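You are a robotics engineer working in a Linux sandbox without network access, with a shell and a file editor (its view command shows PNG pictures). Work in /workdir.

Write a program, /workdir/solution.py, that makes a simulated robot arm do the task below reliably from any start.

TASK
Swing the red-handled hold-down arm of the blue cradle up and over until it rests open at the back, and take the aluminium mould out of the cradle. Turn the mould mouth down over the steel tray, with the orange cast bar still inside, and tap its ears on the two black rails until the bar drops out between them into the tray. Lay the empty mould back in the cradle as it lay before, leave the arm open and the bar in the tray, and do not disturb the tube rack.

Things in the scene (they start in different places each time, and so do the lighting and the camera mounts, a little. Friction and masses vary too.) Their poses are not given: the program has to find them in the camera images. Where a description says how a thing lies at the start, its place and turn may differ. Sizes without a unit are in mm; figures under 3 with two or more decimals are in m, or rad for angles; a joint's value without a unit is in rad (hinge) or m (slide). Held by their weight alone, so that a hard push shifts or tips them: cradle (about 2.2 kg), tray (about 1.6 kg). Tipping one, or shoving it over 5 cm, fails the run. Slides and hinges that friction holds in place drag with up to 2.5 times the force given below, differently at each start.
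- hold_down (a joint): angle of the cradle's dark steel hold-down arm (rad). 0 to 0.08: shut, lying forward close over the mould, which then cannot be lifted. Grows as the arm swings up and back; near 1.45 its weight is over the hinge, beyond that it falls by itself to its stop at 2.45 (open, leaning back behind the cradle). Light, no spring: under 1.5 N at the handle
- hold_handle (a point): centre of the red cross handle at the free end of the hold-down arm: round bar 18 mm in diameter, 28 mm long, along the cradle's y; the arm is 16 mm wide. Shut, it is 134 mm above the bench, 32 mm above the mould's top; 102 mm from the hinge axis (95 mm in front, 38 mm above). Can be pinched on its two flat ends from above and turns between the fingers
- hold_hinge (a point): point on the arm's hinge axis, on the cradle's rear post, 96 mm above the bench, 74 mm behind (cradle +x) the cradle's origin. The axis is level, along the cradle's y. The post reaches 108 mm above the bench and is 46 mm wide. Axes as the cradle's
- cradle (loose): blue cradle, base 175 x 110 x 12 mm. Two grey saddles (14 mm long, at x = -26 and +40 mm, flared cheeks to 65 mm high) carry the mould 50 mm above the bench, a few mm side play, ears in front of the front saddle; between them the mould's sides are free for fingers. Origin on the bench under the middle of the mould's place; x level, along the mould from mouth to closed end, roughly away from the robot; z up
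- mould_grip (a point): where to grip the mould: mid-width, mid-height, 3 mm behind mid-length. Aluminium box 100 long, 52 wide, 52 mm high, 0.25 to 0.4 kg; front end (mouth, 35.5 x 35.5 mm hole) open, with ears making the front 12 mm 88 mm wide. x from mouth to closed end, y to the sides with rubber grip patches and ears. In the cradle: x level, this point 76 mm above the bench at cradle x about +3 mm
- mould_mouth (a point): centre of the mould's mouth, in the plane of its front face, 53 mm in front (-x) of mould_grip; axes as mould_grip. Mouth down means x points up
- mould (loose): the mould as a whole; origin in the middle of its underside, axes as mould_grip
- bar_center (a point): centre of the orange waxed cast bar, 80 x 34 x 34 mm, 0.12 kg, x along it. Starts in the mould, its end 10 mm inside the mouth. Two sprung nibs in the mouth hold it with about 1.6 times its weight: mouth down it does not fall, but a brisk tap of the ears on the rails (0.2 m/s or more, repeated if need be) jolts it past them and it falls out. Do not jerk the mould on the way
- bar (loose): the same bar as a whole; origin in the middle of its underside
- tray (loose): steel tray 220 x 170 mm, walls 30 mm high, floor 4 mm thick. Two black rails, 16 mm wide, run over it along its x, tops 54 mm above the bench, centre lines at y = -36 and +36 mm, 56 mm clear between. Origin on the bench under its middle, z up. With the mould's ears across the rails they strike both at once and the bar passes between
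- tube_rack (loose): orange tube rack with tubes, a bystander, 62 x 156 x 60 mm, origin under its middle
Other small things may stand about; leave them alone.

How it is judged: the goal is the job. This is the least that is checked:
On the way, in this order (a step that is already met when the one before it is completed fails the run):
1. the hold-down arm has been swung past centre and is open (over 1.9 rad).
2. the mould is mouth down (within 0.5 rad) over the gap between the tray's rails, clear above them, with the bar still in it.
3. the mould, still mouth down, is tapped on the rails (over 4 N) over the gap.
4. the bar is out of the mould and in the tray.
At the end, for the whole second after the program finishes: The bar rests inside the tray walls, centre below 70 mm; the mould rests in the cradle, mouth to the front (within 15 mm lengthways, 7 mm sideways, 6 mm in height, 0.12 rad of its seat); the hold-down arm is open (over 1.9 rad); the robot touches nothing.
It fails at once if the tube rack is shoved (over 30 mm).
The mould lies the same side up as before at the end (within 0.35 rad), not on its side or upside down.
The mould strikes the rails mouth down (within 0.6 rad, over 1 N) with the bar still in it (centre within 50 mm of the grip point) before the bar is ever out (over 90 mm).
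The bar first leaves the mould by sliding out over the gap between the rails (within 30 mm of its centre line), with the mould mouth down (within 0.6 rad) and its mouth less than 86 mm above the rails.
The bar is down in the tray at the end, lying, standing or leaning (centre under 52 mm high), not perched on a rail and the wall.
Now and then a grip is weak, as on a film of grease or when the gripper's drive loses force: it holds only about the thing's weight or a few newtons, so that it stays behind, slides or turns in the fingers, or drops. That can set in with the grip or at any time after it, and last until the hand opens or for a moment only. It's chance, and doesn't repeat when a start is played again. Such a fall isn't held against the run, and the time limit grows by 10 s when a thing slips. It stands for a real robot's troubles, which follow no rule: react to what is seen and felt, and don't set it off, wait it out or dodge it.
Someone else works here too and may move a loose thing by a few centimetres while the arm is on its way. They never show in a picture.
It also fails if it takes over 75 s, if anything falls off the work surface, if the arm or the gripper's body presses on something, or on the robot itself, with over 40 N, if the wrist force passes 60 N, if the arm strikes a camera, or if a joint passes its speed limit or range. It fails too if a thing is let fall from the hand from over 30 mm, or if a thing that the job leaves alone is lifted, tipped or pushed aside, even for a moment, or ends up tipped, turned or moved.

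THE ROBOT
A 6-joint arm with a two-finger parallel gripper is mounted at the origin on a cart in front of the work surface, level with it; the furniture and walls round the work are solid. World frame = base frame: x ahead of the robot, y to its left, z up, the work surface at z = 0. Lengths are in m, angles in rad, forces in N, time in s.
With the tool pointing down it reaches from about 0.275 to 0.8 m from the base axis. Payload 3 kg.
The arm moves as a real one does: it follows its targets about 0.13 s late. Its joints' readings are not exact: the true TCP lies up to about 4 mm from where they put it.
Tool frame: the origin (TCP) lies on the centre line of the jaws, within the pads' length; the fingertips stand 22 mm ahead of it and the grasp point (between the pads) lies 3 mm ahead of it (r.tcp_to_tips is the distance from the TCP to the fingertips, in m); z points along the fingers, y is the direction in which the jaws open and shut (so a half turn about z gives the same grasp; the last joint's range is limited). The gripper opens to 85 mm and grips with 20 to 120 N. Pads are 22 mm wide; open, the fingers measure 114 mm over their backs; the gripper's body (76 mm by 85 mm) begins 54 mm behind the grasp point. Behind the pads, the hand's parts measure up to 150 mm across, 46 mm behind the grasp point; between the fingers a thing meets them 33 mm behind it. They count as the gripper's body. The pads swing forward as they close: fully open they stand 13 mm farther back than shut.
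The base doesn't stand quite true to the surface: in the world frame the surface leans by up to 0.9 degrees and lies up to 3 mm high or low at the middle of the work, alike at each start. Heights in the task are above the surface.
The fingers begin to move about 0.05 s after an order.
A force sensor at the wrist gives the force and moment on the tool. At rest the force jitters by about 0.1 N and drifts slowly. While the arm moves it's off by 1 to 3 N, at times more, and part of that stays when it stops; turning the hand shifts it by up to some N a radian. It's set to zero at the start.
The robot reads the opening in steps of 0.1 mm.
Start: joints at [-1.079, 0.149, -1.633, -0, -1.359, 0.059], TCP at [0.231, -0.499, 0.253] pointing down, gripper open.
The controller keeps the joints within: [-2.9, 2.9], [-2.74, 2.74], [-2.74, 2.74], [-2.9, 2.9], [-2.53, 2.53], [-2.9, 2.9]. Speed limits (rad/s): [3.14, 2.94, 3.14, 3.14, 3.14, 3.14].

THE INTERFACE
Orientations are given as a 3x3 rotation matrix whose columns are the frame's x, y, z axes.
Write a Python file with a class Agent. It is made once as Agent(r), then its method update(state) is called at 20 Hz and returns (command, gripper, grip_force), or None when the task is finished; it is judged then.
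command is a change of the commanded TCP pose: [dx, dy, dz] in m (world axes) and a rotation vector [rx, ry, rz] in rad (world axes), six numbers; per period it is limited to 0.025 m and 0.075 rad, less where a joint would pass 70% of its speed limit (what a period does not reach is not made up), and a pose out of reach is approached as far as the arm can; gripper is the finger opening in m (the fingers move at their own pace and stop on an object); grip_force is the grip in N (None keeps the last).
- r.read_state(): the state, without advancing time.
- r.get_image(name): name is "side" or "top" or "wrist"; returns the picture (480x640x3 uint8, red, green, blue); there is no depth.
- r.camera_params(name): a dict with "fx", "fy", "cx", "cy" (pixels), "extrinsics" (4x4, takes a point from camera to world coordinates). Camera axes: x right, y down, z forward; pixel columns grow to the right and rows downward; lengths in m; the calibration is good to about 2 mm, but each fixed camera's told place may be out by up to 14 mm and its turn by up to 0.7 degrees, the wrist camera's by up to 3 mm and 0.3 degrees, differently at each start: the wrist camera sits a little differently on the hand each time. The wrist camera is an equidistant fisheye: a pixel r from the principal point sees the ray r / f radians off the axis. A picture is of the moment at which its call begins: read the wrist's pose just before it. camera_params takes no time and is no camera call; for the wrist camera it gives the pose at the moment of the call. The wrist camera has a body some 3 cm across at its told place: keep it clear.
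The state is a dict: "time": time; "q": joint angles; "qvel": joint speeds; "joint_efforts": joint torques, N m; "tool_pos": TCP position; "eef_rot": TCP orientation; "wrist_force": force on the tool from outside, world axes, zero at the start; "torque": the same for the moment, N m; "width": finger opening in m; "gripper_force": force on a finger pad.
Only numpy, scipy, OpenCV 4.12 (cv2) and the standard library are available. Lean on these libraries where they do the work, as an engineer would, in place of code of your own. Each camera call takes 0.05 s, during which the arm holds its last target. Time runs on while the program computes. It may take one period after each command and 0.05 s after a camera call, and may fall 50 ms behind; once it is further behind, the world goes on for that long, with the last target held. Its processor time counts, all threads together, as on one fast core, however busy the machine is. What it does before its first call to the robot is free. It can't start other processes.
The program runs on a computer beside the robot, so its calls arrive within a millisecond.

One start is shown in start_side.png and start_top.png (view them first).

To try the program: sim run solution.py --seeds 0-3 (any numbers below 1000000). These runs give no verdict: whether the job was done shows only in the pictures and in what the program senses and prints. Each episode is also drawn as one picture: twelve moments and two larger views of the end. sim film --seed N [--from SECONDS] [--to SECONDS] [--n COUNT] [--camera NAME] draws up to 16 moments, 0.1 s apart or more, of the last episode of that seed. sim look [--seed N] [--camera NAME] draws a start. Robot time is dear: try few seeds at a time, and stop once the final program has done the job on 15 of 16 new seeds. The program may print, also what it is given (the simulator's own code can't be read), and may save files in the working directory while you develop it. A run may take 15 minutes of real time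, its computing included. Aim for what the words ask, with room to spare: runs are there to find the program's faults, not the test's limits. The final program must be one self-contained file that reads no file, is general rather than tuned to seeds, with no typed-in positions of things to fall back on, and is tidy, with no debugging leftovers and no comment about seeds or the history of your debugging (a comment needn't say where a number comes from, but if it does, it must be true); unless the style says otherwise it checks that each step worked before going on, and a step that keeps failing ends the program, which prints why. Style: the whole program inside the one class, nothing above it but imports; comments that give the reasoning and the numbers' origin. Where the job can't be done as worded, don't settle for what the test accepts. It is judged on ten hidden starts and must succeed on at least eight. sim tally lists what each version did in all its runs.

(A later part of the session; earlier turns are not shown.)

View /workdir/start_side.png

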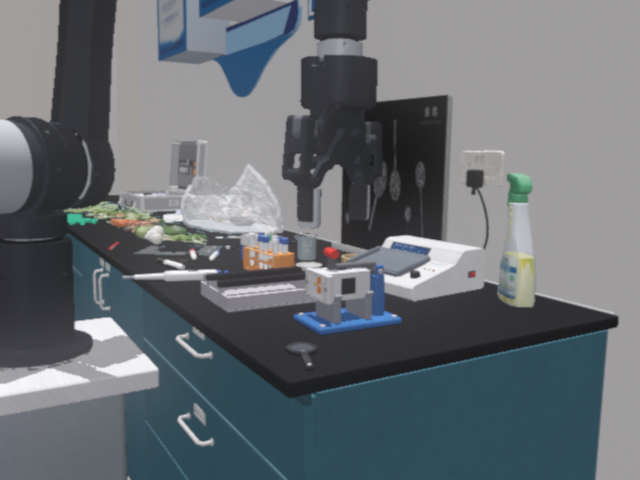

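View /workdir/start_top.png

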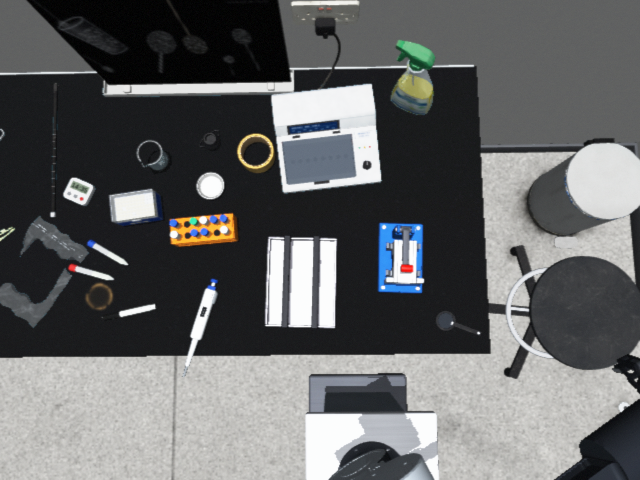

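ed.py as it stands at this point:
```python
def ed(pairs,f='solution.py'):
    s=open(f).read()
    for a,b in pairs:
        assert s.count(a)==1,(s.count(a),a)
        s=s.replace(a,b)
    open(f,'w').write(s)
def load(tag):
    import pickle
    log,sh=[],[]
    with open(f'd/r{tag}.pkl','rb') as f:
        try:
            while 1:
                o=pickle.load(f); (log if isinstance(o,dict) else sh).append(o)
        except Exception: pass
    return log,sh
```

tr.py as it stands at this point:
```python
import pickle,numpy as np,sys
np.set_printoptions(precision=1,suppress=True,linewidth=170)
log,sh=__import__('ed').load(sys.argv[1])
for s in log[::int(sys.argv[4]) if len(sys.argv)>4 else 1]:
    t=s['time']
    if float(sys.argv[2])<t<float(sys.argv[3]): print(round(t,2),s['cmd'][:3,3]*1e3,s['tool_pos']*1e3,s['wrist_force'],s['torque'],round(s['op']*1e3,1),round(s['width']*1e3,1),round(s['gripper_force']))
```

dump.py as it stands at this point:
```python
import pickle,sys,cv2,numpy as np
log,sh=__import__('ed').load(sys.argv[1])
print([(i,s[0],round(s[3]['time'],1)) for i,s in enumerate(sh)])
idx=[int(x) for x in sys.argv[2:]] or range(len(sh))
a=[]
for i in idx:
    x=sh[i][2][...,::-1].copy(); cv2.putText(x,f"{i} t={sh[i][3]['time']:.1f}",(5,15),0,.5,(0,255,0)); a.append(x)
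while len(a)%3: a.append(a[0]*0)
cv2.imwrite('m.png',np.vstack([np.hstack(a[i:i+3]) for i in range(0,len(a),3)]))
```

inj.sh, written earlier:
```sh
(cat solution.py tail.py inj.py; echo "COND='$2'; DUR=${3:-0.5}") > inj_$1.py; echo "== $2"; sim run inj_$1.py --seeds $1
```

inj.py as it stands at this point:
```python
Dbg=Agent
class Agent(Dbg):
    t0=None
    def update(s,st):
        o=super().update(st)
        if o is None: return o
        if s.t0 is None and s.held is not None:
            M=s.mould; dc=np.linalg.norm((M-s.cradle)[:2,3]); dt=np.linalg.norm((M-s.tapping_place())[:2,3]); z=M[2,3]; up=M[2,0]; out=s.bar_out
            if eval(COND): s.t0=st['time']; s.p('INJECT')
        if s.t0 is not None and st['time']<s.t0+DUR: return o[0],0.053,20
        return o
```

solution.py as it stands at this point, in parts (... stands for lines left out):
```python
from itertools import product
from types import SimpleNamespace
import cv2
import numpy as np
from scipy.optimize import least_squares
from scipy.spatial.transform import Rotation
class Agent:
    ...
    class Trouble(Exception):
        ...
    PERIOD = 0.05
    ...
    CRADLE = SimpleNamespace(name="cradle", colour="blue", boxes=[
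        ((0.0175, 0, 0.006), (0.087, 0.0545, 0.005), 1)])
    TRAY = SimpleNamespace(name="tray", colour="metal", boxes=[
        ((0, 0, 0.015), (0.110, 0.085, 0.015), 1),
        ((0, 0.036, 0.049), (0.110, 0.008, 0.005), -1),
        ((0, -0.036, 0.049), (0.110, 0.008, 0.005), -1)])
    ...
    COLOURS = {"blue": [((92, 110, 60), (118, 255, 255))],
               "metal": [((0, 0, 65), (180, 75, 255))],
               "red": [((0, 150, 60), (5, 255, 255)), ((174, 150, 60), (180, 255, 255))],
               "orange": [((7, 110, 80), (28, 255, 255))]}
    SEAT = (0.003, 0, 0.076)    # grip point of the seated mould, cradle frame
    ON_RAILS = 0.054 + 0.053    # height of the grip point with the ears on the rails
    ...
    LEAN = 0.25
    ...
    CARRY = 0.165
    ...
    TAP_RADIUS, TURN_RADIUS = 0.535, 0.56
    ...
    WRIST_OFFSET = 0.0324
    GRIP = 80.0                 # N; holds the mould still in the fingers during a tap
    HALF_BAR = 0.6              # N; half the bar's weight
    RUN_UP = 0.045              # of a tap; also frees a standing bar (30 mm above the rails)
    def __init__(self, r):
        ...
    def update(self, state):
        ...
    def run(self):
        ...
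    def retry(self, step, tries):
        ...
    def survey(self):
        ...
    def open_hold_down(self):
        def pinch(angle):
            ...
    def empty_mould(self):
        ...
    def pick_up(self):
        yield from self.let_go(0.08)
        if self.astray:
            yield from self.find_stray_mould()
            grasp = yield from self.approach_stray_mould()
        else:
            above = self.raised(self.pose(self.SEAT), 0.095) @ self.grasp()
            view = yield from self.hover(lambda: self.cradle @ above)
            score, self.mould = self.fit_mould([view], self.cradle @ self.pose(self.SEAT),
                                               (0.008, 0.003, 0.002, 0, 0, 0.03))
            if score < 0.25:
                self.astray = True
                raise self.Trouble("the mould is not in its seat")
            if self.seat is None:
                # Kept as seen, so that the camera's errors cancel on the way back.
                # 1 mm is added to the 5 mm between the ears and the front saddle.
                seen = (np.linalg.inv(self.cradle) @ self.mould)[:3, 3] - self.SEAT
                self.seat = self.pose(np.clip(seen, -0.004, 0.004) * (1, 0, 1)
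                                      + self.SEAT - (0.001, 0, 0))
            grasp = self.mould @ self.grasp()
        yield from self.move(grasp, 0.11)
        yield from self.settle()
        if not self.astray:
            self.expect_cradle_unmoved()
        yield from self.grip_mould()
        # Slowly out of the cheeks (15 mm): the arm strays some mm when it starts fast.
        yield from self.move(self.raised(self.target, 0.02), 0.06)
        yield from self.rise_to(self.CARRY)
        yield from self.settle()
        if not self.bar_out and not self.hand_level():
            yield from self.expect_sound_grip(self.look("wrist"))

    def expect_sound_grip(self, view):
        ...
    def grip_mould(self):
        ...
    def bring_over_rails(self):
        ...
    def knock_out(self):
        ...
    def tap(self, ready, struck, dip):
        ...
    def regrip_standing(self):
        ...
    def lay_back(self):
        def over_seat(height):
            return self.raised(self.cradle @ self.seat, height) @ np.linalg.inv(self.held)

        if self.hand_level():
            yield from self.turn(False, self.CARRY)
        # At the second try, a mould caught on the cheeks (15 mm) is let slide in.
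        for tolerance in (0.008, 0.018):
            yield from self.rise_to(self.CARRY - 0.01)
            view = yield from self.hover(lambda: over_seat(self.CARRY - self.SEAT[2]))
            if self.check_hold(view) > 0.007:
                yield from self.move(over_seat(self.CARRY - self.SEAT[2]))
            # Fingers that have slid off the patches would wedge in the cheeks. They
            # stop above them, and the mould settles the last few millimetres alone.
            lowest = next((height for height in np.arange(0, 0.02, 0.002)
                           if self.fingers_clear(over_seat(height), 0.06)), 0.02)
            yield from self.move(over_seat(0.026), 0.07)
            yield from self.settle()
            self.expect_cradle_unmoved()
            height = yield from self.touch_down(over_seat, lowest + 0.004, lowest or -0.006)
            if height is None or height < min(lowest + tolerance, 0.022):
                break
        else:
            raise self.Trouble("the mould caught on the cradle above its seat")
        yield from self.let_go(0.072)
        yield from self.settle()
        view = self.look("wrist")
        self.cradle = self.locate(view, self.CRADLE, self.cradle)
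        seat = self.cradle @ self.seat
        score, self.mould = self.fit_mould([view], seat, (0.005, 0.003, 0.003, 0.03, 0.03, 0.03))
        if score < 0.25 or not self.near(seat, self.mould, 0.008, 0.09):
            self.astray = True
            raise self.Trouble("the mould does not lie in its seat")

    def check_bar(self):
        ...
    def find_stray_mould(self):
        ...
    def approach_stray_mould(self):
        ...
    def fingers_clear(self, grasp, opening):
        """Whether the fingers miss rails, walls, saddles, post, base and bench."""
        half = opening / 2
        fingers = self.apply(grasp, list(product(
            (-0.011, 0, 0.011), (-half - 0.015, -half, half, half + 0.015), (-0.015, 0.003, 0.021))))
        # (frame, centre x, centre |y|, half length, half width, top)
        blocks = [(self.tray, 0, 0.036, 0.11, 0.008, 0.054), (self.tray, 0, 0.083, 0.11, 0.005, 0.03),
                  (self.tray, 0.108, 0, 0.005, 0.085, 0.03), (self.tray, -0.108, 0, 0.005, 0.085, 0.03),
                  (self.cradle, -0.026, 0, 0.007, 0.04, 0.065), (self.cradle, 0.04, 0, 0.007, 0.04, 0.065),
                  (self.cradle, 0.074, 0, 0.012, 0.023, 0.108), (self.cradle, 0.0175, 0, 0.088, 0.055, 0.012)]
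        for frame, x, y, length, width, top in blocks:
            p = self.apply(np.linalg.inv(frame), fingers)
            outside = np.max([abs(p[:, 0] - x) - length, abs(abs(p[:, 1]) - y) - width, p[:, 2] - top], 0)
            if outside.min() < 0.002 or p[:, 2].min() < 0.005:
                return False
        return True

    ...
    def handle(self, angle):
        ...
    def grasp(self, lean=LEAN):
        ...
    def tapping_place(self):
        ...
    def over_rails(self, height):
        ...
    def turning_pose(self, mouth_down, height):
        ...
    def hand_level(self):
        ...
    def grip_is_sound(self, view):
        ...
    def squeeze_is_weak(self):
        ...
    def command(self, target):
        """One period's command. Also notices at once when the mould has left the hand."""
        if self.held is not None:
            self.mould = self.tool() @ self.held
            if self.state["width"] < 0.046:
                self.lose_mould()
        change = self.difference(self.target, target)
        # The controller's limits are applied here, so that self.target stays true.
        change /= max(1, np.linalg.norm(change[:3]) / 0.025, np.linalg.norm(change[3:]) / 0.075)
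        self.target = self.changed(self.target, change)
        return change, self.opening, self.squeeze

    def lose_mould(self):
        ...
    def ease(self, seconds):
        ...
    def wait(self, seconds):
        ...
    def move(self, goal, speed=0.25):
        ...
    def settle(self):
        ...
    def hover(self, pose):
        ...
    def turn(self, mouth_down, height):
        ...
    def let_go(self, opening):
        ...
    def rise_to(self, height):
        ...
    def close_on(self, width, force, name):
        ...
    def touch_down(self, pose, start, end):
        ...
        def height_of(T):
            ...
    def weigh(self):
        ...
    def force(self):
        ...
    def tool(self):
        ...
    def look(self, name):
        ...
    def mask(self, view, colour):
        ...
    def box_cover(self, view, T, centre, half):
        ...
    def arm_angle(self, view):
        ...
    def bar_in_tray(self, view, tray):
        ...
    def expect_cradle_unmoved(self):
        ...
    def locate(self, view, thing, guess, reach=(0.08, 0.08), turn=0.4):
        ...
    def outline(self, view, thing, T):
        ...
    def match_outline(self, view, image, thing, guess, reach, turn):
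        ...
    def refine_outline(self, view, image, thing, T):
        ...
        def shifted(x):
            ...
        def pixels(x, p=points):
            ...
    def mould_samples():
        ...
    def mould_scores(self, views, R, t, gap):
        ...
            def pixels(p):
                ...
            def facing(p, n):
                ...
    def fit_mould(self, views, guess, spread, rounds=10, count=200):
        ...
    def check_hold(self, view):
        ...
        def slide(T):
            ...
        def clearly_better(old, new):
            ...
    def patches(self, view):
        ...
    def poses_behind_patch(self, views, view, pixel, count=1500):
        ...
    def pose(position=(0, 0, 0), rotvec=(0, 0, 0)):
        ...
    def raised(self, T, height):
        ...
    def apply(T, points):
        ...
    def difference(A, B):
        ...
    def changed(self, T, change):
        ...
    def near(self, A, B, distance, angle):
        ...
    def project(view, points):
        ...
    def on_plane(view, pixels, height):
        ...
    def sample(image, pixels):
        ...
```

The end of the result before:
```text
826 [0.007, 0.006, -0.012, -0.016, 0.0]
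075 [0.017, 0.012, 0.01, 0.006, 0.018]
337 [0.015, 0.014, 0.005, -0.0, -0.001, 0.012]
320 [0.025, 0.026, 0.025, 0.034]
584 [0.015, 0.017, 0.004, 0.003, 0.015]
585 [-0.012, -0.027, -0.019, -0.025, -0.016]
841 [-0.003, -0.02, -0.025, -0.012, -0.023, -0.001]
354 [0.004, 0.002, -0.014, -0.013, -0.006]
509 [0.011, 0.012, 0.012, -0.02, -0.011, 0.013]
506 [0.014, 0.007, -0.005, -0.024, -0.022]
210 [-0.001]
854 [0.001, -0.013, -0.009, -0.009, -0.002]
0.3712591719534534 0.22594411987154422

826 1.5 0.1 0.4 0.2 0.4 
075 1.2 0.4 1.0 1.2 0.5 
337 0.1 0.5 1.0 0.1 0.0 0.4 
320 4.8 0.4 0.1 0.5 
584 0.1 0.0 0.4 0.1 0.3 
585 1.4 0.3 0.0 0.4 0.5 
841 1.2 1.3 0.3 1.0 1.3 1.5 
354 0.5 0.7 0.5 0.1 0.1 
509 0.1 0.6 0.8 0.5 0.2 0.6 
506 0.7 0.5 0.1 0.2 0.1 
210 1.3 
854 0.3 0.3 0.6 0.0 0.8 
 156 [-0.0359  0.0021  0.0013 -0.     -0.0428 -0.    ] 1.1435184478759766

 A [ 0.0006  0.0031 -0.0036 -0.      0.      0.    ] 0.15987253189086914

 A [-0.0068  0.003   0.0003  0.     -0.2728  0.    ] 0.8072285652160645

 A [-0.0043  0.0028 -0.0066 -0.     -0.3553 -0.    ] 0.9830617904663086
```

```bash
cd /workdir; python3 - <<'E'
from ed import ed
ed([("        if s.t0 is not None and st['time']<s.t0+DUR: return o[0],0.053,20","        if s.t0 is not None and o[1]>.055: s.t0=-999\n        if s.t0 is not None and st['time']<s.t0+DUR: return o[0],0.053 if DUR<5 else .0518,20")],'inj.py')
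E
bash inj.sh 126 'up>.99 and z<.135' & bash inj.sh 129 'out and dc<.01 and z<.15' >o2 & bash inj.sh 116 'up>.5' 99 >o3 & bash inj.sh 115 'dt<.08 and dc>.2' > o4; wait; cat o2 o3 o4
```

```text
== up>.99 and z<.135
seed 126: ran (38.73 s, 1.02 s of it while the program computed)
  peaks (forces smoothed over 0.04 s; joint_speed as a share of its limit): {'wrist_N': 18.93, 'joint_speed': 0.57}; upsets: ['tray was moved 18 mm at 2.0 s']
  printed:
    tag 156
    22.56 weigh 7.5
    23.21 INJECT
    23.46 touch 0.0312
    23.46 10 mould 0.15 [-0.0064  0.0079  0.0045  0.      0.2101  0.    ]
    23.5 s, the mould slips; taking a new grip over the tray
    27.86 weigh 6.36
    35.67 touch -0.0004
    37.27 16 mould 0.56 [ 0.0008  0.0003  0.0003  0.0415 -0.0373 -0.008 ]
    Done: the bar is in the tray, the mould is seated, the arm is open.
    F>20: [] qmax [1.0791 0.9011 2.7136 0.6653 1.5882 0.355 ]
seed 126 drawn, picture: /workdir/pics/film_23_126.png
1 run
== out and dc<.01 and z<.15
seed 129: stopped at 34.58 s: the force at the wrist passed 60 N (34.58 s, 0.51 s of it while the program computed)
  peaks (forces smoothed over 0.04 s; joint_speed as a share of its limit): {'wrist_N': 63.41, 'joint_speed': 0.69}
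  printed:
    tag 854
    21.95 weigh 7.49
    24.55 touch -0.0002
    26.07 weigh 7.44
    28.62 weigh 6.36
    34.01 INJECT
seed 129 drawn, picture: /workdir/pics/film_21_129.png
1 run
== up>.5
seed 116: ran (43.78 s, 0.43 s of it while the program computed)
  peaks (forces smoothed over 0.04 s; joint_speed as a share of its limit): {'wrist_N': 34.9, 'joint_speed': 0.51}
  printed:
    tag 930
    19.10 INJECT
    21.90 weigh 8.24
    23.95 touch 0.0047
    23.9 s, the mould slips; taking a new grip over the tray
    27.50 weigh 8.24
    29.60 touch 0.0042
    31.05 weigh 8.22
    33.60 weigh 7.1
    40.78 touch 0.0015
    Done: the bar is in the tray, the mould is seated, the arm is open.
    F>20: [(14.1, 24), (31.4, 64)] qmax [1.0791 0.4974 2.6583 0.2535 1.4827 0.2778]
seed 116 drawn, picture: /workdir/pics/film_20_116.png
1 run
== dt<.08 and dc>.2
seed 115: ran (52.65 s, 9.85 s of it while the program computed)
  peaks (forces smoothed over 0.04 s; joint_speed as a share of its limit): {'wrist_N': 26.43, 'joint_speed': 0.49}
  printed:
    tag 395
    16.01 INJECT
    16.41 8 mould 0.17 [ 0.0041  0.0172  0.0012  0.      0.0158 -0.    ]
    16.41 8 mould 0.21 [-0.0159 -0.0032 -0.0074  0.      0.0112 -0.    ]
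    16.41 8 mould 0.21 [-0.0094 -0.0024 -0.0042  0.      0.0871 -0.    ]
    16.41 8 mould 0.19 [ 0.0116 -0.0015 -0.002  -0.     -0.0322 -0.    ]
    17.2 s, empty_mould: the mould slipped out of the fingers
    22.53 11 stray 0.46 [ 0.4282  0.2084  0.0775 -1.0732 -0.5955  0.3643]
    22.53 11 stray 0.45 [0.4296 0.2089 0.0783 1.9488 0.3788 0.681 ]
    22.53 11 stray 0.45 [ 0.4293  0.2087  0.0783 -1.0472 -0.6224  0.3335]
    22.5 s, empty_mould: the mould has fallen so that its patches cannot be gripped
    28.91 14 stray 0.43 [0.4282 0.2083 0.0774 1.9095 0.4072 0.6743]
    28.91 14 stray 0.45 [ 0.4285  0.2082  0.0772 -1.1067 -0.6042  0.36  ]
    28.91 14 stray 0.28 [0.4206 0.2145 0.0792 2.1547 0.6751 0.7948]
    28.9 s, empty_mould: the mould has fallen so that its patches cannot be gripped
    35.75 17 stray 0.43 [0.4283 0.2081 0.0773 1.906  0.4016 0.677 ]
    35.75 17 stray 0.43 [0.4282 0.2083 0.0772 1.9129 0.4072 0.6803]
    35.75 17 stray 0.42 [0.4276 0.2084 0.0769 1.9296 0.415  0.6585]
    35.8 s, empty_mould: the mould has fallen so that its patches cannot be gripped
    42.60 20 stray 0.43 [0.4284 0.2083 0.0775 1.9074 0.4009 0.6762]
    42.60 20 stray 0.43 [0.4284 0.2084 0.0774 1.9095 0.4045 0.6762]
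    42.60 20 stray 0.39 [0.4263 0.2106 0.0791 2.0323 0.4675 0.6508]
    42.6 s, empty_mould: the mould has fallen so that its patches cannot be gripped
    49.53 23 stray 0.44 [ 0.4282  0.2082  0.0772 -1.1061 -0.6035  0.3584]
    49.53 23 stray 0.43 [0.4283 0.2083 0.0775 1.902  0.3969 0.6777]
    49.53 23 stray 0.41 [ 0.4286  0.2107  0.0793 -0.9905 -0.614   0.3244]
    49.5 s, empty_mould: the mould has fallen so that its patches cannot be gripped
    Stopped: empty_mould: the mould has fallen so that its patches cannot be gripped (failed 6 times)
    F>20: [(13.0, 27)] qmax [1.0791 0.461  2.0366 0.6042 1.731  0.9571]
seed 115 drawn, picture: /workdir/pics/film_22_115.png
1 run
```

```bash
cd /workdir; python3 tr.py 854 33.9 35; python3 dump.py 395 9 10 11
```

View /workdir/m.png

```text
33.91 [525.5 -11.  145.7] [527.6 -11.3 158.7] [ 1.4  2.6 -2.8] [ 0.1 -0.3 -0. ] 37.0 51.2 87
33.96 [525.5 -11.  141.9] [528.6 -11.2 156.8] [ 1.3  2.7 -2.3] [ 0.1 -0.3 -0. ] 37.0 51.2 87
34.01 [525.6 -10.9 137.9] [529.1 -11.2 154.1] [ 1.6  3.1 -2.7] [ 0.1 -0.3 -0. ] 37.0 51.2 87
34.06 [525.7 -10.9 133.8] [528.8 -11.2 150.4] [ 1.3  3.1 -2.9] [ 0.1 -0.3 -0. ] 37.0 51.2 87
34.11 [525.7 -10.9 129.7] [528.  -11.3 146.2] [ 0.9  2.4 -0.4] [ 0.  -0.1 -0. ] 37.0 52.9 0
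34.16 [525.8 -10.9 125.6] [527.4 -11.3 141.8] [ 0.8  2.8 -1.1] [ 0.  -0.1 -0. ] 37.0 53.0 0
34.21 [525.8 -10.9 121.6] [527.  -11.3 137.4] [ 0.5  2.8 -0.5] [ 0.  -0.2 -0. ] 37.0 53.0 0
34.26 [525.9 -10.9 117.8] [526.8 -11.3 133. ] [ 1.3  2.6 -0.8] [ 0.  -0.2 -0. ] 37.0 53.0 0
34.31 [525.9 -10.9 114.3] [526.6 -11.3 128.6] [ 1.2  2.8 -0.7] [ 0.  -0.2 -0. ] 37.0 53.0 0
34.36 [526.  -10.9 111.1] [526.4 -11.3 124.4] [ 1.6  3.1 -0.5] [ 0.  -0.2 -0. ] 37.0 53.0 0
34.41 [526.  -10.9 108.2] [526.3 -11.3 120.4] [ 1.4  2.8 -0.4] [ 0.  -0.2 -0. ] 37.0 53.0 0
34.46 [526.1 -10.9 105.8] [526.3 -11.4 116.7] [1.  3.3 5.1] [ 0.3  0.1 -0.1] 37.0 53.0 3
34.51 [526.4 -10.4 120. ] [526.3 -11.5 114.9] [ 0.3 10.5 50.6] [ 2.3  2.4 -0.4] 37.0 53.0 26
34.56 [526.4 -10.4 120. ] [526.2 -11.4 114.4] [ 0.8 12.8 66.5] [ 3.   3.  -0.5] 37.0 53.0 34
[(0, 'top', 0.1), (1, 'wrist', 2.6), (2, 'wrist', 3.2), (3, 'wrist', 4.2), (4, 'wrist', 9.3), (5, 'wrist', 10.7), (6, 'wrist', 12.1), (7, 'wrist', 14.8), (8, 'wrist', 16.4), (9, 'wrist', 19.7), (10, 'wrist', 21.2), (11, 'wrist', 22.5), (12, 'wrist', 26.1), (13, 'wrist', 27.6), (14, 'wrist', 28.9), (15, 'wrist', 33.0), (16, 'wrist', 34.5), (17, 'wrist', 35.8), (18, 'wrist', 39.8), (19, 'wrist', 41.3), (20, 'wrist', 42.6), (21, 'wrist', 46.7), (22, 'wrist', 48.2), (23, 'wrist', 49.5)]
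```

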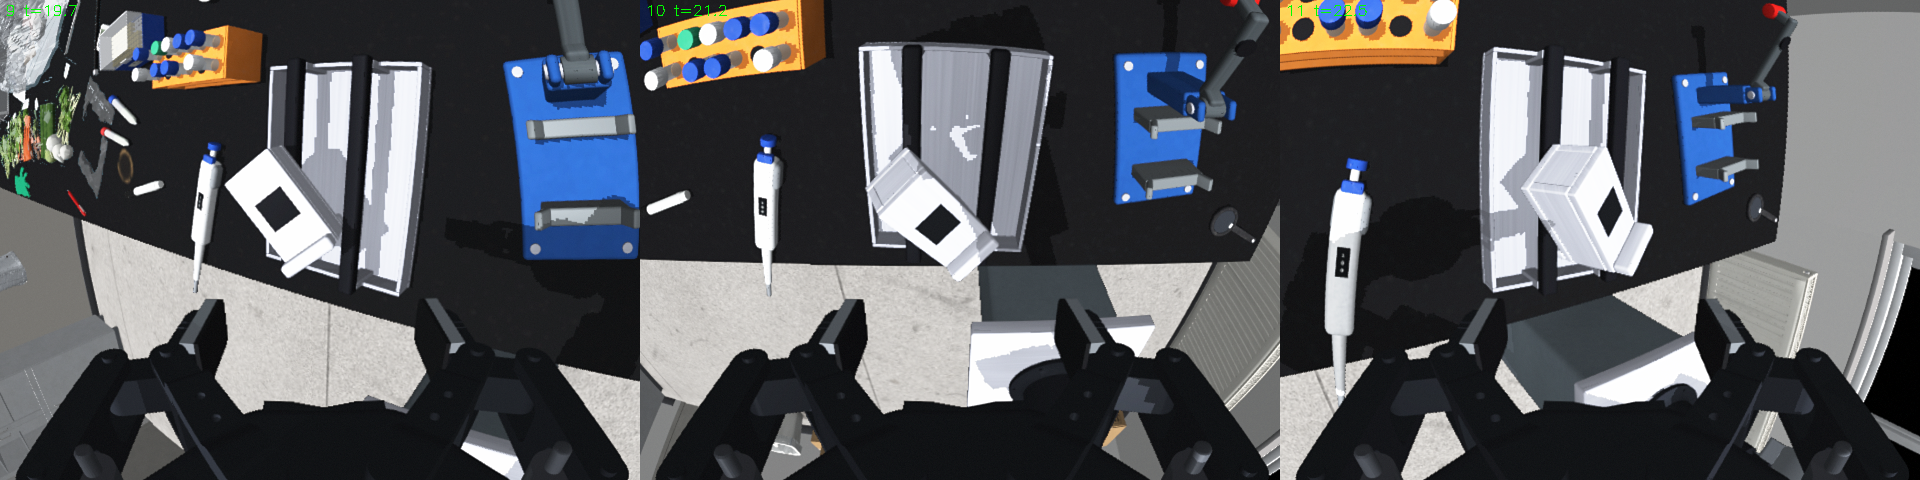

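```bash
cd /workdir; python3 - <<'E'
from ed import ed
ed([('''            if self.state["width"] < 0.046:
''','''            # Mouth down, the rails catch a sliding mould while it is still between the pads.
            untouched = self.state["gripper_force"] < 0.3 and not self.hand_level()
            if untouched or self.state["width"] < 0.046:
'''),("if score < 0.25:","if score < 0.3:"),("if score < 0.25 or","if score < 0.3 or")])
E
bash inj.sh 129 'out and dc<.01 and z<.15' >o2 & bash inj.sh 106 'up>.998' >o3 & bash inj.sh 109 'up>.99 and z>.115 and max(l["wrist_force"][2] for l in s.log[-40:])>15' 1.2 > o4; wait; cat o2 o3 o4
```

```text
== out and dc<.01 and z<.15
seed 129: ran (47.13 s, 0.58 s of it while the program computed)
  peaks (forces smoothed over 0.04 s; joint_speed as a share of its limit): {'wrist_N': 34.62, 'joint_speed': 0.69}
  printed:
    tag 854
    21.82 weigh 7.49
    24.43 touch 0.0001
    25.88 weigh 7.44
    28.43 weigh 6.36
    33.85 INJECT
    34.0 s, empty_mould: the mould slipped out of the fingers
    44.07 touch 0.0007
    Done: the bar is in the tray, the mould is seated, the arm is open.
    F>20: [(13.4, 25), (26.2, 60), (38.3, 34)] qmax [1.0791 0.5963 2.5919 1.2879 1.4918 0.6311]
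seed 129 drawn, picture: /workdir/pics/film_25_129.png
1 run
== up>.998
seed 106: ran (48.48 s, 3.13 s of it while the program computed)
  peaks (forces smoothed over 0.04 s; joint_speed as a share of its limit): {'wrist_N': 35.49, 'joint_speed': 0.52}
  printed:
    tag 256
    18.88 INJECT
    19.5 s, empty_mould: the mould slipped out of the fingers
    27.52 11 stray 0.42 [ 0.582   0.1274  0.1049 -2.0995 -0.1887 -2.1075]
    27.52 11 stray 0.41 [ 0.582   0.1274  0.1051  0.1782 -1.5709  0.1381]
    27.52 11 stray 0.42 [ 0.582   0.1274  0.1049 -2.0979 -0.1902 -2.1035]
    45.42 touch -0.0025
    Done: the bar is in the tray, the mould is seated, the arm is open.
    F>20: [(13.2, 25), (19.4, 34)] qmax [1.0791 0.7103 2.5055 0.5852 1.8685 0.7148]
seed 106 drawn, picture: /workdir/pics/film_24_106.png
1 run
== up>.99 and z>.115 and max(l["wrist_force"][2] for l in s.log[-40:])>15
seed 109: ran (41.36 s, 0.86 s of it while the program computed)
  peaks (forces smoothed over 0.04 s; joint_speed as a share of its limit): {'wrist_N': 29.36, 'joint_speed': 0.6}
  printed:
    tag 937
    20.67 weigh 7.84
    22.82 touch 0.001
    24.27 weigh 7.87
    25.57 INJECT
    26.82 weigh 2.78
    26.8 s, the mould slips; taking a new grip over the tray
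    26.82 12 mould 0.16 [-0.0043 -0.0026  0.0023  0.     -0.0554  0.    ]
    26.82 12 mould 0.26 [-0.0014 -0.0002 -0.0036  0.     -0.0772  0.    ]
    31.21 weigh 6.8
    38.31 touch 0.0026
    Done: the bar is in the tray, the mould is seated, the arm is open.
    F>20: [(13.2, 25), (24.6, 46)] qmax [1.0791 0.5646 2.5274 0.8164 1.5055 0.4488]
seed 109 drawn, picture: /workdir/pics/film_26_109.png
1 run
```

```bash
cd /workdir; sed -n 1,345p solution.py; awk 'length>105' solution.py; wc -l solution.py
```

```bash
cd /workdir; sim run solution.py --seeds 2000-2007
```

```text
from itertools import product
from types import SimpleNamespace

import cv2
import numpy as np
from scipy.optimize import least_squares
from scipy.spatial.transform import Rotation


class Agent:
    """Opens the cradle, knocks the bar out of the mould and lays the mould back.

    The job is one generator that yields a command per period. Poses are 4x4
    matrices. A mould pose has its origin at the grip point. Sizes are those of
    the task sheet unless a comment says that they were measured.
    """

    class Trouble(Exception):
        """A step did not work; the message says why."""

    PERIOD = 0.05

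    # Outline models: (centre, half size, +1 if of the thing's colour, -1 if dark).
    # The cradle's base is a little undersize because its edges are rounded; its
    # offset from the origin and the rails' depth were taken from wrist pictures.
    CRADLE = SimpleNamespace(name="cradle", colour="blue", boxes=[
        ((0.0175, 0, 0.006), (0.087, 0.0545, 0.005), 1)])
    TRAY = SimpleNamespace(name="tray", colour="metal", boxes=[
        ((0, 0, 0.015), (0.110, 0.085, 0.015), 1),
        ((0, 0.036, 0.049), (0.110, 0.008, 0.005), -1),
        ((0, -0.036, 0.049), (0.110, 0.008, 0.005), -1)])
    # HSV ranges, wide enough for shadow and for the wrist camera's auto exposure.
    COLOURS = {"blue": [((92, 110, 60), (118, 255, 255))],
               "metal": [((0, 0, 65), (180, 75, 255))],
               "red": [((0, 150, 60), (5, 255, 255)), ((174, 150, 60), (180, 255, 255))],
               "orange": [((7, 110, 80), (28, 255, 255))]}

    SEAT = (0.003, 0, 0.076)    # grip point of the seated mould, cradle frame
    ON_RAILS = 0.054 + 0.053    # height of the grip point with the ears on the rails
    # The hand leans back by this much on the mould. Mouth down, that keeps the
    # wrist above the rails; much more would bring the camera onto the open arm.
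    LEAN = 0.25
    # Height of the grip point in transit: a standing bar reaches 84 mm, the
    # turning mould sweeps 59 mm, and 22 mm is spare.
    CARRY = 0.165
    # With the hand level, the elbow meets its limit about 0.50 m from the base axis.
    TAP_RADIUS, TURN_RADIUS = 0.535, 0.56
    # The TCP lies this far to the right of the arm's plane (fitted to joint readings).
    WRIST_OFFSET = 0.0324
    GRIP = 80.0                 # N; holds the mould still in the fingers during a tap
    HALF_BAR = 0.6              # N; half the bar's weight
    RUN_UP = 0.045              # of a tap; also frees a standing bar (30 mm above the rails)

    def __init__(self, r):
        self.r = r
        self.rng = np.random.default_rng(0)
        self.mould_edges, self.mould_seams, self.mould_faces = self.mould_samples()
        self.state = r.read_state()
        self.target = self.tool()   # the commanded TCP pose
        self.opening, self.squeeze = 0.085, 20.0
        self.cradle = self.tray = None
        self.tray_from_top = None   # the tray as the top camera, with its own error, sees it
        self.top_error = None       # that error, as found on the cradle
        self.seat = None            # where the mould lay, cradle frame
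        self.mould = None           # where the mould was last known, world frame
        self.held = None            # the mould in the tool frame while it is held
        self.astray = False         # the mould is neither held nor seated
        self.bar_out = False
        self.job = self.run()

    def update(self, state):
        self.state = state
        return next(self.job, None)

    # ------------------------------------------------------------------ the job

    def run(self):
        try:
            yield from self.retry(self.survey, 2)
            yield from self.retry(self.open_hold_down, 4)
            yield from self.retry(self.empty_mould, 6)
            print("Done: the bar is in the tray, the mould is seated, the arm is open.")
        except self.Trouble as trouble:
            print("Stopped:", trouble)

    def retry(self, step, tries):
        for _ in range(tries):
            try:
                return (yield from step())
            except self.Trouble as trouble:
                reason = f"{step.__name__}: {trouble}"
                print(f"{self.state['time']:.1f} s, {reason}")
        raise self.Trouble(f"{reason} (failed {tries} times)")

    def survey(self):
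        """Rough places from the top camera, searched over the bench within reach."""
        yield from self.wait(self.PERIOD)
        view, ahead = self.look("top"), self.pose((0.55, 0, 0))
        self.cradle = self.locate(view, self.CRADLE, ahead, (0.25, 0.5), 0.8)
        self.tray = self.tray_from_top = self.locate(view, self.TRAY, ahead, (0.25, 0.5), 0.8)

    def open_hold_down(self):
        def pinch(angle):
            # The handle sits low on the pads: the fingertips stay above the mould,
            # and the arm's elbow has room between the fingers when it comes over.
            return self.cradle @ self.pose(self.handle(angle) + (0, 0, 0.010), (np.pi, 0, 0))

        yield from self.let_go(0.06)
        view = yield from self.hover(lambda: self.raised(pinch(0), 0.045))
        start = self.arm_angle(view)
        if start > 2.0:
            return
        if start < 0.8:     # well short of its balance point the arm can only be lying shut
            start = 0.0
        yield from self.move(pinch(start), 0.1)
        yield from self.settle()
        self.expect_cradle_unmoved()
        rest = self.force()
        yield from self.close_on(0.028, 20.0, "handle")

        # Stop 0.07 rad short of the stop and let the arm's weight do the rest. The
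        # path gives way to forces beyond the sensor's error of some 2 N, to spare the cradle.
        give = np.zeros(3)
        for u in self.ease(2.6):
            load = self.force() - rest
            give += 6e-5 * (load - np.clip(load, -2, 2))
            yield self.command(self.pose(give) @ pinch(start + u * (2.38 - start)))
            if self.state["width"] < 0.023 or np.linalg.norm(load) > 35:
                break
        yield from self.wait(0.25)
        yield from self.let_go(0.06)
        yield from self.wait(0.2)
        if self.arm_angle(self.look("wrist")) < 2.1:
            raise self.Trouble("the arm did not stay open")

    def empty_mould(self):
        """Carries on from whatever state an earlier try has left."""
        if self.held is None:
            yield from self.pick_up()
        if not self.bar_out:
            yield from self.bring_over_rails()
            yield from self.knock_out()
        yield from self.lay_back()
        yield from self.check_bar()

    def pick_up(self):
        yield from self.let_go(0.08)
        if self.astray:
            yield from self.find_stray_mould()
            grasp = yield from self.approach_stray_mould()
        else:
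            above = self.raised(self.pose(self.SEAT), 0.095) @ self.grasp()
            view = yield from self.hover(lambda: self.cradle @ above)
            score, self.mould = self.fit_mould([view], self.cradle @ self.pose(self.SEAT),
                                               (0.008, 0.003, 0.002, 0, 0, 0.03))
            if score < 0.3:
                self.astray = True
                raise self.Trouble("the mould is not in its seat")
            if self.seat is None:
                # Kept as seen, so that the camera's errors cancel on the way back.
                # 1 mm is added to the 5 mm between the ears and the front saddle.
                seen = (np.linalg.inv(self.cradle) @ self.mould)[:3, 3] - self.SEAT
                self.seat = self.pose(np.clip(seen, -0.004, 0.004) * (1, 0, 1)
                                      + self.SEAT - (0.001, 0, 0))
            grasp = self.mould @ self.grasp()
        yield from self.move(grasp, 0.11)
        yield from self.settle()
        if not self.astray:
            self.expect_cradle_unmoved()
        yield from self.grip_mould()
        # Slowly out of the cheeks (15 mm): the arm strays some mm when it starts fast.
        yield from self.move(self.raised(self.target, 0.02), 0.06)
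        yield from self.rise_to(self.CARRY)
        yield from self.settle()
        if not self.bar_out and not self.hand_level():
            yield from self.expect_sound_grip(self.look("wrist"))

    def expect_sound_grip(self, view):
        """A poor grip would not last through the turn; the cradle is the place to renew it."""
        if not self.grip_is_sound(view):
            yield from self.lay_back()
            raise self.Trouble("the grip was poor, so the mould was laid down for a new one")

    def grip_mould(self):
        yield from self.close_on(0.052, self.GRIP, "mould")
        self.held, self.astray = np.linalg.inv(self.tool()) @ self.mould, False

    def bring_over_rails(self):
        """Measures the tray with the wrist camera, then turns the mould mouth down.

        Mouth down, only the top camera sees the tray. It is too coarse to aim by,
        but it tells whether the tray has been moved and must be measured again.
        """
        for _ in range(3):
            if not self.hand_level():
                yield from self.rise_to(self.CARRY - 0.01)
                lookout = self.turning_pose(False, self.CARRY)
                lookout[:2, 3] = self.tray[:2, 3]   # further out, the mould would hide the tray
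                yield from self.move(lookout)
                yield from self.settle()
                view = self.look("wrist")
                yield from self.expect_sound_grip(view)
                self.tray = self.locate(view, self.TRAY, self.tray)
                yield from self.turn(True, self.CARRY)
            yield from self.move(self.over_rails(self.RUN_UP))
            yield from self.settle()
            before = self.tray_from_top
            seen = self.tray_from_top = self.locate(self.look("top"), self.TRAY, before)
            if (self.near(seen, before, 0.004, 0.04)
                    or np.linalg.norm((seen - self.tray)[:2, 3] - self.top_error) < 0.007):
                return
            yield from self.turn(False, self.CARRY)
        raise self.Trouble("the tray keeps moving")

    def knock_out(self):
        """Taps until the mould is lighter by the bar (1.2 N).

        A fallen bar stands 30 mm above the rails, and a tap onto it would overload the
        wrist. So the way is felt out and the mould is weighed before every tap.
        """
        sound = self.grip_is_sound(self.look("wrist"))
        full = yield from self.weigh()
        for attempt in range(4):
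            joint_1 = self.state["q"][0]
            rails = yield from self.touch_down(self.over_rails, 0.005, -0.015)
            if not (self.grip_is_sound(self.look("wrist")) and sound):
                yield from self.regrip_standing()
                sound, load = True, (yield from self.weigh())
            elif rails is None:
                raise self.Trouble("the mould did not meet the rails")
            elif rails > 0.02:
                break
            else:
                # Joint 1 sticks on small motions, which would put the blow up to 7 mm to
                # one side. So the run-up is slanted to need no motion of that joint.
                struck = self.target
                ready = self.pose((0, 0, self.RUN_UP), (0, 0, self.state["q"][0] - joint_1)) @ struck
                yield from self.move(ready, 0.1)
                load = yield from self.weigh()
                if full - load < self.HALF_BAR:
                    yield from self.tap(ready, struck, 0.009 + 0.0015 * attempt)
                    yield from self.move(self.raised(struck, self.RUN_UP), 0.06)
                    full, load = load, (yield from self.weigh())
                # The mould itself weighs 2.4 N at least: such a loss means it stayed behind.
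                if full - load > 2.0 or self.squeeze_is_weak():
                    yield from self.regrip_standing()
                    load = yield from self.weigh()
            if full - load > self.HALF_BAR:
                break
            full = max(full, load)
        self.bar_out = True     # as far as can be felt; the cameras check it afterwards
        self.check_hold(self.look("wrist"))

    def tap(self, ready, struck, dip):
        """Down at 0.225 m/s, just over the 0.2 m/s asked for.

        The lagging arm would coast to a halt on the rails. To keep its speed the target
        dips below them, and it is back before the arm can press hard.
        """
        way = self.difference(struck, ready) / self.RUN_UP
        for height in (*(self.RUN_UP - 0.225 * self.PERIOD * np.arange(1, 5)), -dip, 0.002):
            yield self.command(self.changed(struck, height * way))
        yield from self.wait(0.6)       # the bar slides out

    def regrip_standing(self):
        """Takes a fresh grip on a mouth-down mould, and lifts it to the run-up height."""
        print(f"{self.state['time']:.1f} s, the mould slips; taking a new grip over the tray")
        self.check_hold(self.look("wrist"))
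        height = (self.mould - self.tapping_place())[2, 3]
        if height > 0.036:
            height = (yield from self.touch_down(self.over_rails, 0.005, -0.005)) or 0.0
            self.check_hold(self.look("wrist"))
        if height > 0.015:
            # It rests on the fallen bar and would topple: the fingers only just let go.
            self.opening = 0.056
            yield from self.wait(0.1)
            self.opening = 0.037
            yield from self.wait(0.3)
        else:
            self.held, self.opening, self.astray = None, 0.066, True
            yield from self.wait(0.35)
            standing = self.tapping_place()     # the rails have squared it
            standing[:3, 3] = self.mould[:3, 3]
            self.mould = standing
            yield from self.move(standing @ self.grasp(), 0.1)
            yield from self.settle()
            yield from self.grip_mould()
        yield from self.move(self.raised(self.target, self.RUN_UP - height), 0.06)
        self.check_hold(self.look("wrist"))

    def lay_back(self):
        def over_seat(height):
            return self.raised(self.cradle @ self.seat, height) @ np.linalg.inv(self.held)

        if self.hand_level():
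            yield from self.turn(False, self.CARRY)
        # At the second try, a mould caught on the cheeks (15 mm) is let slide in.
        for tolerance in (0.008, 0.018):
            yield from self.rise_to(self.CARRY - 0.01)
            view = yield from self.hover(lambda: over_seat(self.CARRY - self.SEAT[2]))
            if self.check_hold(view) > 0.007:
                yield from self.move(over_seat(self.CARRY - self.SEAT[2]))
            # Fingers that have slid off the patches would wedge in the cheeks. They
            # stop above them, and the mould settles the last few millimetres alone.
            lowest = next((height for height in np.arange(0, 0.02, 0.002)
                           if self.fingers_clear(over_seat(height), 0.06)), 0.02)
            yield from self.move(over_seat(0.026), 0.07)
            yield from self.settle()
            self.expect_cradle_unmoved()
            height = yield from self.touch_down(over_seat, lowest + 0.004, lowest or -0.006)
            if height is None or height < min(lowest + tolerance, 0.022):
                break
        else:
            raise self.Trouble("the mould caught on the cradle above its seat")
        yield from self.let_go(0.072)
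        yield from self.settle()
        view = self.look("wrist")
        self.cradle = self.locate(view, self.CRADLE, self.cradle)
        seat = self.cradle @ self.seat
        score, self.mould = self.fit_mould([view], seat, (0.005, 0.003, 0.003, 0.03, 0.03, 0.03))
        if score < 0.3 or not self.near(seat, self.mould, 0.008, 0.09):
            self.astray = True
            raise self.Trouble("the mould does not lie in its seat")

    def check_bar(self):
        if self.bar_in_tray(self.look("top"), self.tray_from_top):
            return
        yield from self.move(self.tray @ self.pose((-0.02, 0, 0.22), (np.pi, 0, 0)))
        yield from self.settle()
        view = self.look("wrist")
        self.tray = self.locate(view, self.TRAY, self.tray)
        self.bar_out = self.bar_in_tray(view, self.tray)
        if not self.bar_out:
            raise self.Trouble("the bar is not in the tray")

    # ------------------------------------------------------- a mould that got away

    def find_stray_mould(self):
        """Looks from three sides; each black grip patch seen starts a full pose search."""
        if self.hand_level():
            yield from self.turn(False, 0.22)
        last = self.mould
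        spot = self.pose((*last[:2, 3], 0.06))
        views = []
        for lean in ((0.6, 0, 0), (0, 0.35, 0), (-0.6, 0, 0)):
                  (self.cradle, -0.026, 0, 0.007, 0.04, 0.065), (self.cradle, 0.04, 0, 0.007, 0.04, 0.065),
                  (self.cradle, 0.074, 0, 0.012, 0.023, 0.108), (self.cradle, 0.0175, 0, 0.088, 0.055, 0.012)]
            outside = np.max([abs(p[:, 0] - x) - length, abs(abs(p[:, 1]) - y) - width, p[:, 2] - top], 0)
                if self.near(self.tool(), goal, 0.0015, 0.005) and np.abs(self.state["qvel"]).max() < 0.02:
        view.lines = [cv2.blur(cv2.dilate(lines, np.ones((n, n))), (n, n)) + view.blind for n in (3, 5, 9)]
                    normals.append(np.tile(sign * np.sign(n @ p[0]) * n / np.linalg.norm(n), (len(p), 1)))
            seams += [(x, a * 0.01775, side * 0.0252, 0, 0, side) for x in np.linspace(-0.048, 0.042, 16)]
            rough = [self.fit_mould([view], self.raised(expected, -drop) @ self.pose(rotvec=(0, pitch, 0)),
        return cv2.remap(image, grid, None, cv2.INTER_LINEAR, borderValue=np.nan).reshape(pixels.shape[:-1])
939 solution.py
```

```text
seed 2000: ran (38.2 s, 0.55 s of it while the program computed)
  peaks (forces smoothed over 0.04 s; joint_speed as a share of its limit): {'wrist_N': 30.82, 'joint_speed': 0.57}; upsets: ['tray was moved 18 mm at 2.2 s']
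  printed:
    Done: the bar is in the tray, the mould is seated, the arm is open.
seed 2001: ran (38.13 s, 0.53 s of it while the program computed)
  peaks (forces smoothed over 0.04 s; joint_speed as a share of its limit): {'wrist_N': 31.5, 'joint_speed': 0.51}
  printed:
    Done: the bar is in the tray, the mould is seated, the arm is open.
seed 2002: ran (39.24 s, 1.04 s of it while the program computed)
  peaks (forces smoothed over 0.04 s; joint_speed as a share of its limit): {'wrist_N': 30.05, 'joint_speed': 0.67}
  printed:
    Done: the bar is in the tray, the mould is seated, the arm is open.
seed 2003: ran (38.93 s, 0.42 s of it while the program computed)
  peaks (forces smoothed over 0.04 s; joint_speed as a share of its limit): {'wrist_N': 33.1, 'joint_speed': 0.66}
  printed:
    Done: the bar is in the tray, the mould is seated, the arm is open.
seed 2004: ran (38.85 s, 0.45 s of it while the program computed)
  peaks (forces smoothed over 0.04 s; joint_speed as a share of its limit): {'wrist_N': 31.65, 'joint_speed': 0.63}; upsets: ['tray was moved 35 mm at 15.7 s']
  printed:
    Done: the bar is in the tray, the mould is seated, the arm is open.
seed 2005: ran (38.67 s, 0.52 s of it while the program computed)
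  peaks (forces smoothed over 0.04 s; joint_speed as a share of its limit): {'wrist_N': 25.71, 'joint_speed': 0.56}; upsets: ['tray was moved 27 mm at 16.3 s']
  printed:
    Done: the bar is in the tray, the mould is seated, the arm is open.
seed 2006: ran (39.83 s, 0.47 s of it while the program computed)
  peaks (forces smoothed over 0.04 s; joint_speed as a share of its limit): {'wrist_N': 27.64, 'joint_speed': 0.51}; upsets: ['tray was moved 24 mm at 17.0 s']
  printed:
    Done: the bar is in the tray, the mould is seated, the arm is open.
seed 2007: ran (38.49 s, 0.39 s of it while the program computed)
  peaks (forces smoothed over 0.04 s; joint_speed as a share of its limit): {'wrist_N': 27.43, 'joint_speed': 0.52}; upsets: ['tray was moved 34 mm at 7.6 s']
  printed:
    Done: the bar is in the tray, the mould is seated, the arm is open.
seed 2000 drawn, picture: /workdir/pics/film_34_2000.png
seed 2001 drawn, picture: /workdir/pics/film_34_2001.png
seed 2002 drawn, picture: /workdir/pics/film_34_2002.png
seed 2003 drawn, picture: /workdir/pics/film_34_2003.png
seed 2004 drawn, picture: /workdir/pics/film_34_2004.png
seed 2005 drawn, picture: /workdir/pics/film_34_2005.png
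seed 2006 drawn, picture: /workdir/pics/film_34_2006.png
seed 2007 drawn, picture: /workdir/pics/film_34_2007.png
8 run
```

```bash
cd /workdir; cp solution.py d/prev.py; python3 - <<'E'
from ed import ed
import ast
ed([("offset from the origin and the rails' depth were taken from wrist pictures.","offset from the origin was measured in wrist pictures. The rails' depth is an estimate."),
("        # (frame, centre x, centre |y|, half length, half width, top)\n","        # (frame, centre x, centre |y|, half length, half width, top). The walls' thickness,\n        # the saddles' width and the post's length are estimates from the pictures.\n")])
print(ast.dump(ast.parse(open('solution.py').read()))==ast.dump(ast.parse(open('d/prev.py').read())))
E
sim run solution.py --seeds 2008-2015; python3 -c "
import cv2,glob,numpy as np
a=[]
for s in range(2000,2016):
    im=cv2.imread(glob.glob(f'pics/film_*_{s}.png')[0])[675:]; x=np.hstack([im[60:300,220:380],im[90:330,780:1100]]); cv2.putText(x,str(s),(3,14),0,.5,(0,255,0)); a.append(x)
cv2.imwrite('m.png',np.vstack([np.hstack(a[i:i+4]) for i in range(0,16,4)]))"; sim tally | tail -20
```

View /workdir/m.png

```text
True
seed 2008: ran (41.2 s, 0.5 s of it while the program computed)
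  peaks (forces smoothed over 0.04 s; joint_speed as a share of its limit): {'wrist_N': 25.79, 'joint_speed': 0.63}
  printed:
    Done: the bar is in the tray, the mould is seated, the arm is open.
seed 2009: ran (39.66 s, 0.46 s of it while the program computed)
  peaks (forces smoothed over 0.04 s; joint_speed as a share of its limit): {'wrist_N': 34.37, 'joint_speed': 0.51}; upsets: ['tray was moved 31 mm at 1.9 s']
  printed:
    Done: the bar is in the tray, the mould is seated, the arm is open.
seed 2010: ran (38.23 s, 0.38 s of it while the program computed)
  peaks (forces smoothed over 0.04 s; joint_speed as a share of its limit): {'wrist_N': 25.51, 'joint_speed': 0.58}
  printed:
    Done: the bar is in the tray, the mould is seated, the arm is open.
seed 2011: ran (38.08 s, 0.38 s of it while the program computed)
  peaks (forces smoothed over 0.04 s; joint_speed as a share of its limit): {'wrist_N': 31.4, 'joint_speed': 0.51}; upsets: ['tray was moved 30 mm at 15.9 s']
  printed:
    Done: the bar is in the tray, the mould is seated, the arm is open.
seed 2012: ran (38.87 s, 0.57 s of it while the program computed)
  peaks (forces smoothed over 0.04 s; joint_speed as a share of its limit): {'wrist_N': 22.03, 'joint_speed': 0.53}
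  printed:
    Done: the bar is in the tray, the mould is seated, the arm is open.
seed 2013: ran (36.93 s, 0.68 s of it while the program computed)
  peaks (forces smoothed over 0.04 s; joint_speed as a share of its limit): {'wrist_N': 30.35, 'joint_speed': 0.51}; upsets: ['tray was moved 24 mm at 3.5 s']
  printed:
    Done: the bar is in the tray, the mould is seated, the arm is open.
seed 2014: ran (38.88 s, 0.33 s of it while the program computed)
  peaks (forces smoothed over 0.04 s; joint_speed as a share of its limit): {'wrist_N': 30.96, 'joint_speed': 0.59}; upsets: ['tray was moved 28 mm at 2.0 s']
  printed:
    Done: the bar is in the tray, the mould is seated, the arm is open.
seed 2015: ran (37.69 s, 0.54 s of it while the program computed)
  peaks (forces smoothed over 0.04 s; joint_speed as a share of its limit): {'wrist_N': 31.29, 'joint_speed': 0.51}; upsets: ['tray was moved 31 mm at 15.8 s']
  printed:
    Done: the bar is in the tray, the mould is seated, the arm is open.
seed 2008 drawn, picture: /workdir/pics/film_42_2008.png
seed 2009 drawn, picture: /workdir/pics/film_42_2009.png
seed 2010 drawn, picture: /workdir/pics/film_42_2010.png
seed 2011 drawn, picture: /workdir/pics/film_42_2011.png
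seed 2012 drawn, picture: /workdir/pics/film_42_2012.png
seed 2013 drawn, picture: /workdir/pics/film_42_2013.png
seed 2014 drawn, picture: /workdir/pics/film_42_2014.png
seed 2015 drawn, picture: /workdir/pics/film_42_2015.png
8 run
versions 1-7: 16 runs
version 8, inj_119.py: 1 runs, on seeds 119; peak wrist force 26 N, highest fall 107 mm, largest shift of a thing to be left alone 0 mm
version 9, inj_126.py: 1 runs, on seeds 126; peak wrist force 28 N, highest fall 634 mm, largest shift of a thing to be left alone 8 mm
version 10, inj_129.py: 1 runs, on seeds 129; peak wrist force 65 N, highest fall 37 mm, largest shift of a thing to be left alone 0 mm
version 11, inj_129.py: 1 runs, on seeds 129; peak wrist force 63 N, highest fall 47 mm, largest shift of a thing to be left alone 0 mm
version 12, inj_126.py: 1 runs, on seeds 126; peak wrist force 19 N, highest fall 28 mm, largest shift of a thing to be left alone 0 mm
version 13, inj_116.py: 1 runs, on seeds 116; peak wrist force 35 N, highest fall 13 mm, largest shift of a thing to be left alone 0 mm
version 14, inj_115.py: 1 runs, on seeds 115; peak wrist force 26 N, highest fall 62 mm, largest shift of a thing to be left alone 0 mm
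version 15, inj_109.py: 1 runs, on seeds 109; peak wrist force 29 N, highest fall 11 mm, largest shift of a thing to be left alone 0 mm
version 16, inj_129.py: 1 runs, on seeds 129; peak wrist force 35 N, highest fall 56 mm, largest shift of a thing to be left alone 0 mm
version 17, inj_106.py: 1 runs, on seeds 106; peak wrist force 36 N, highest fall 48 mm, largest shift of a thing to be left alone 0 mm
version 18, solution.py: 8 runs, on seeds 2000-2007; peak wrist force 33 N, highest fall 12 mm, largest shift of a thing to be left alone 0 mm
version 19, solution.py as it stands: 8 runs, on seeds 2008-2015; peak wrist force 34 N, highest fall 11 mm, largest shift of a thing to be left alone 0 mm
```

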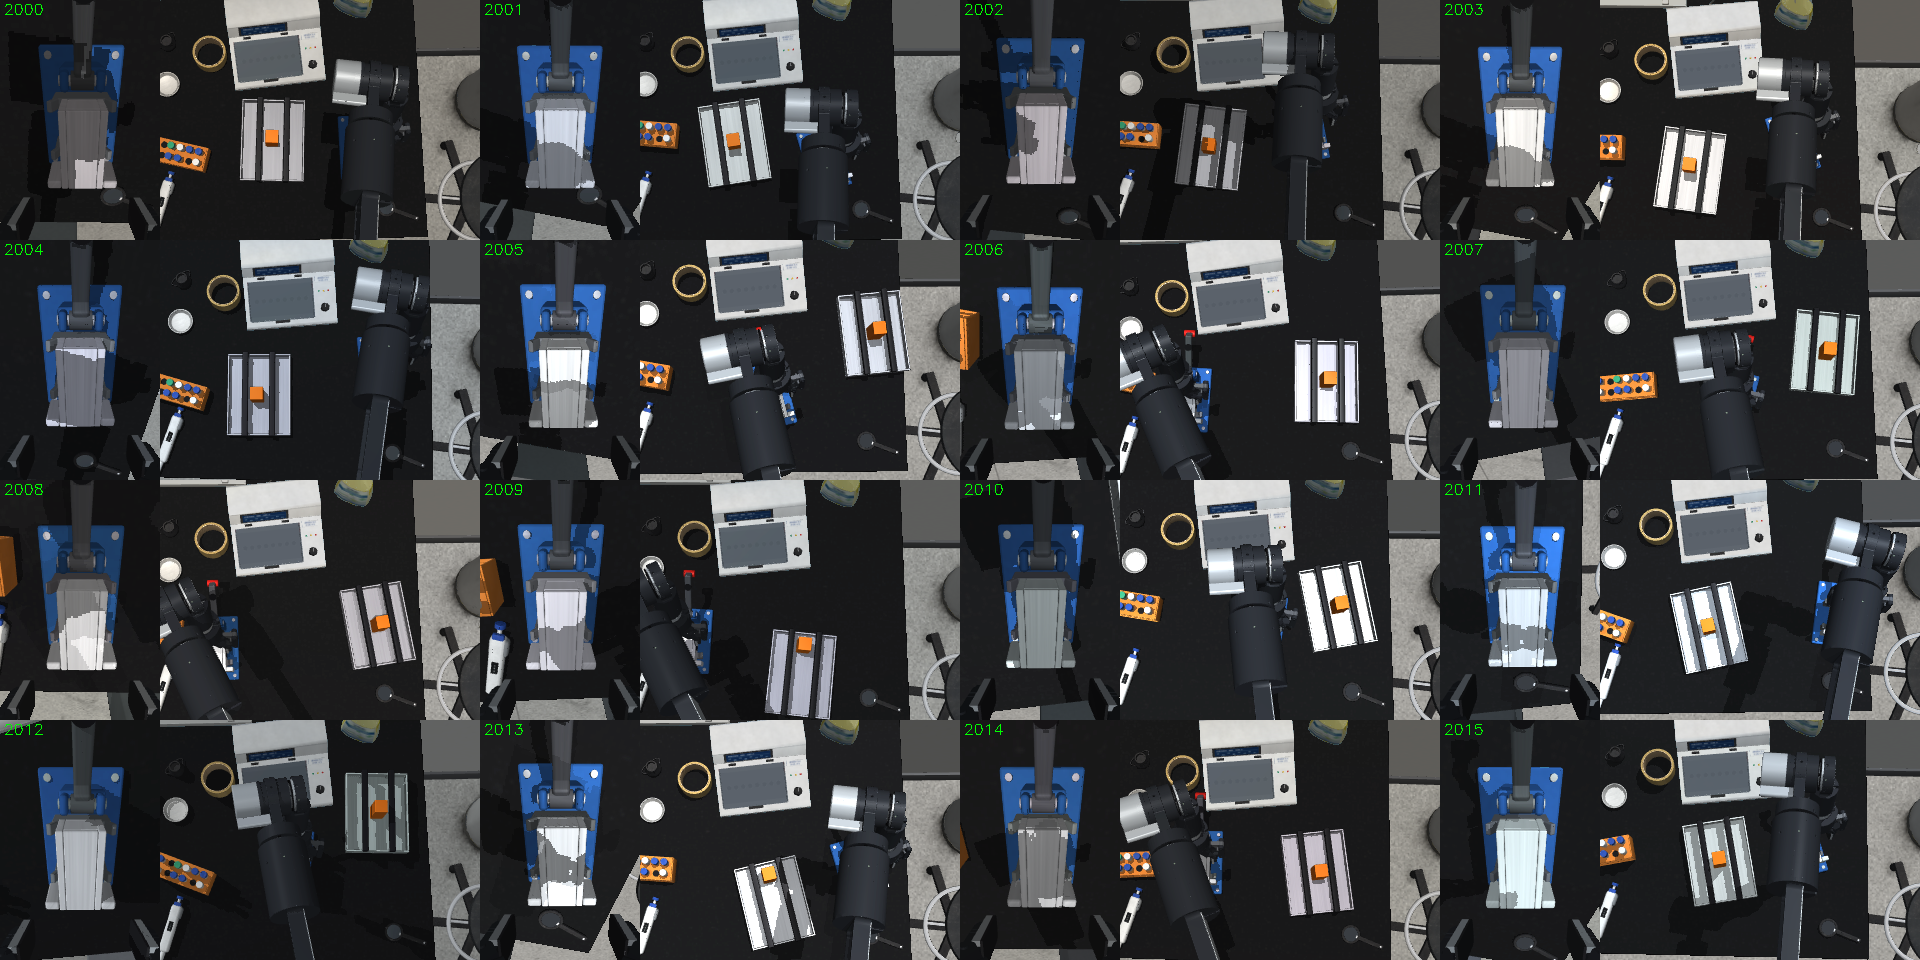

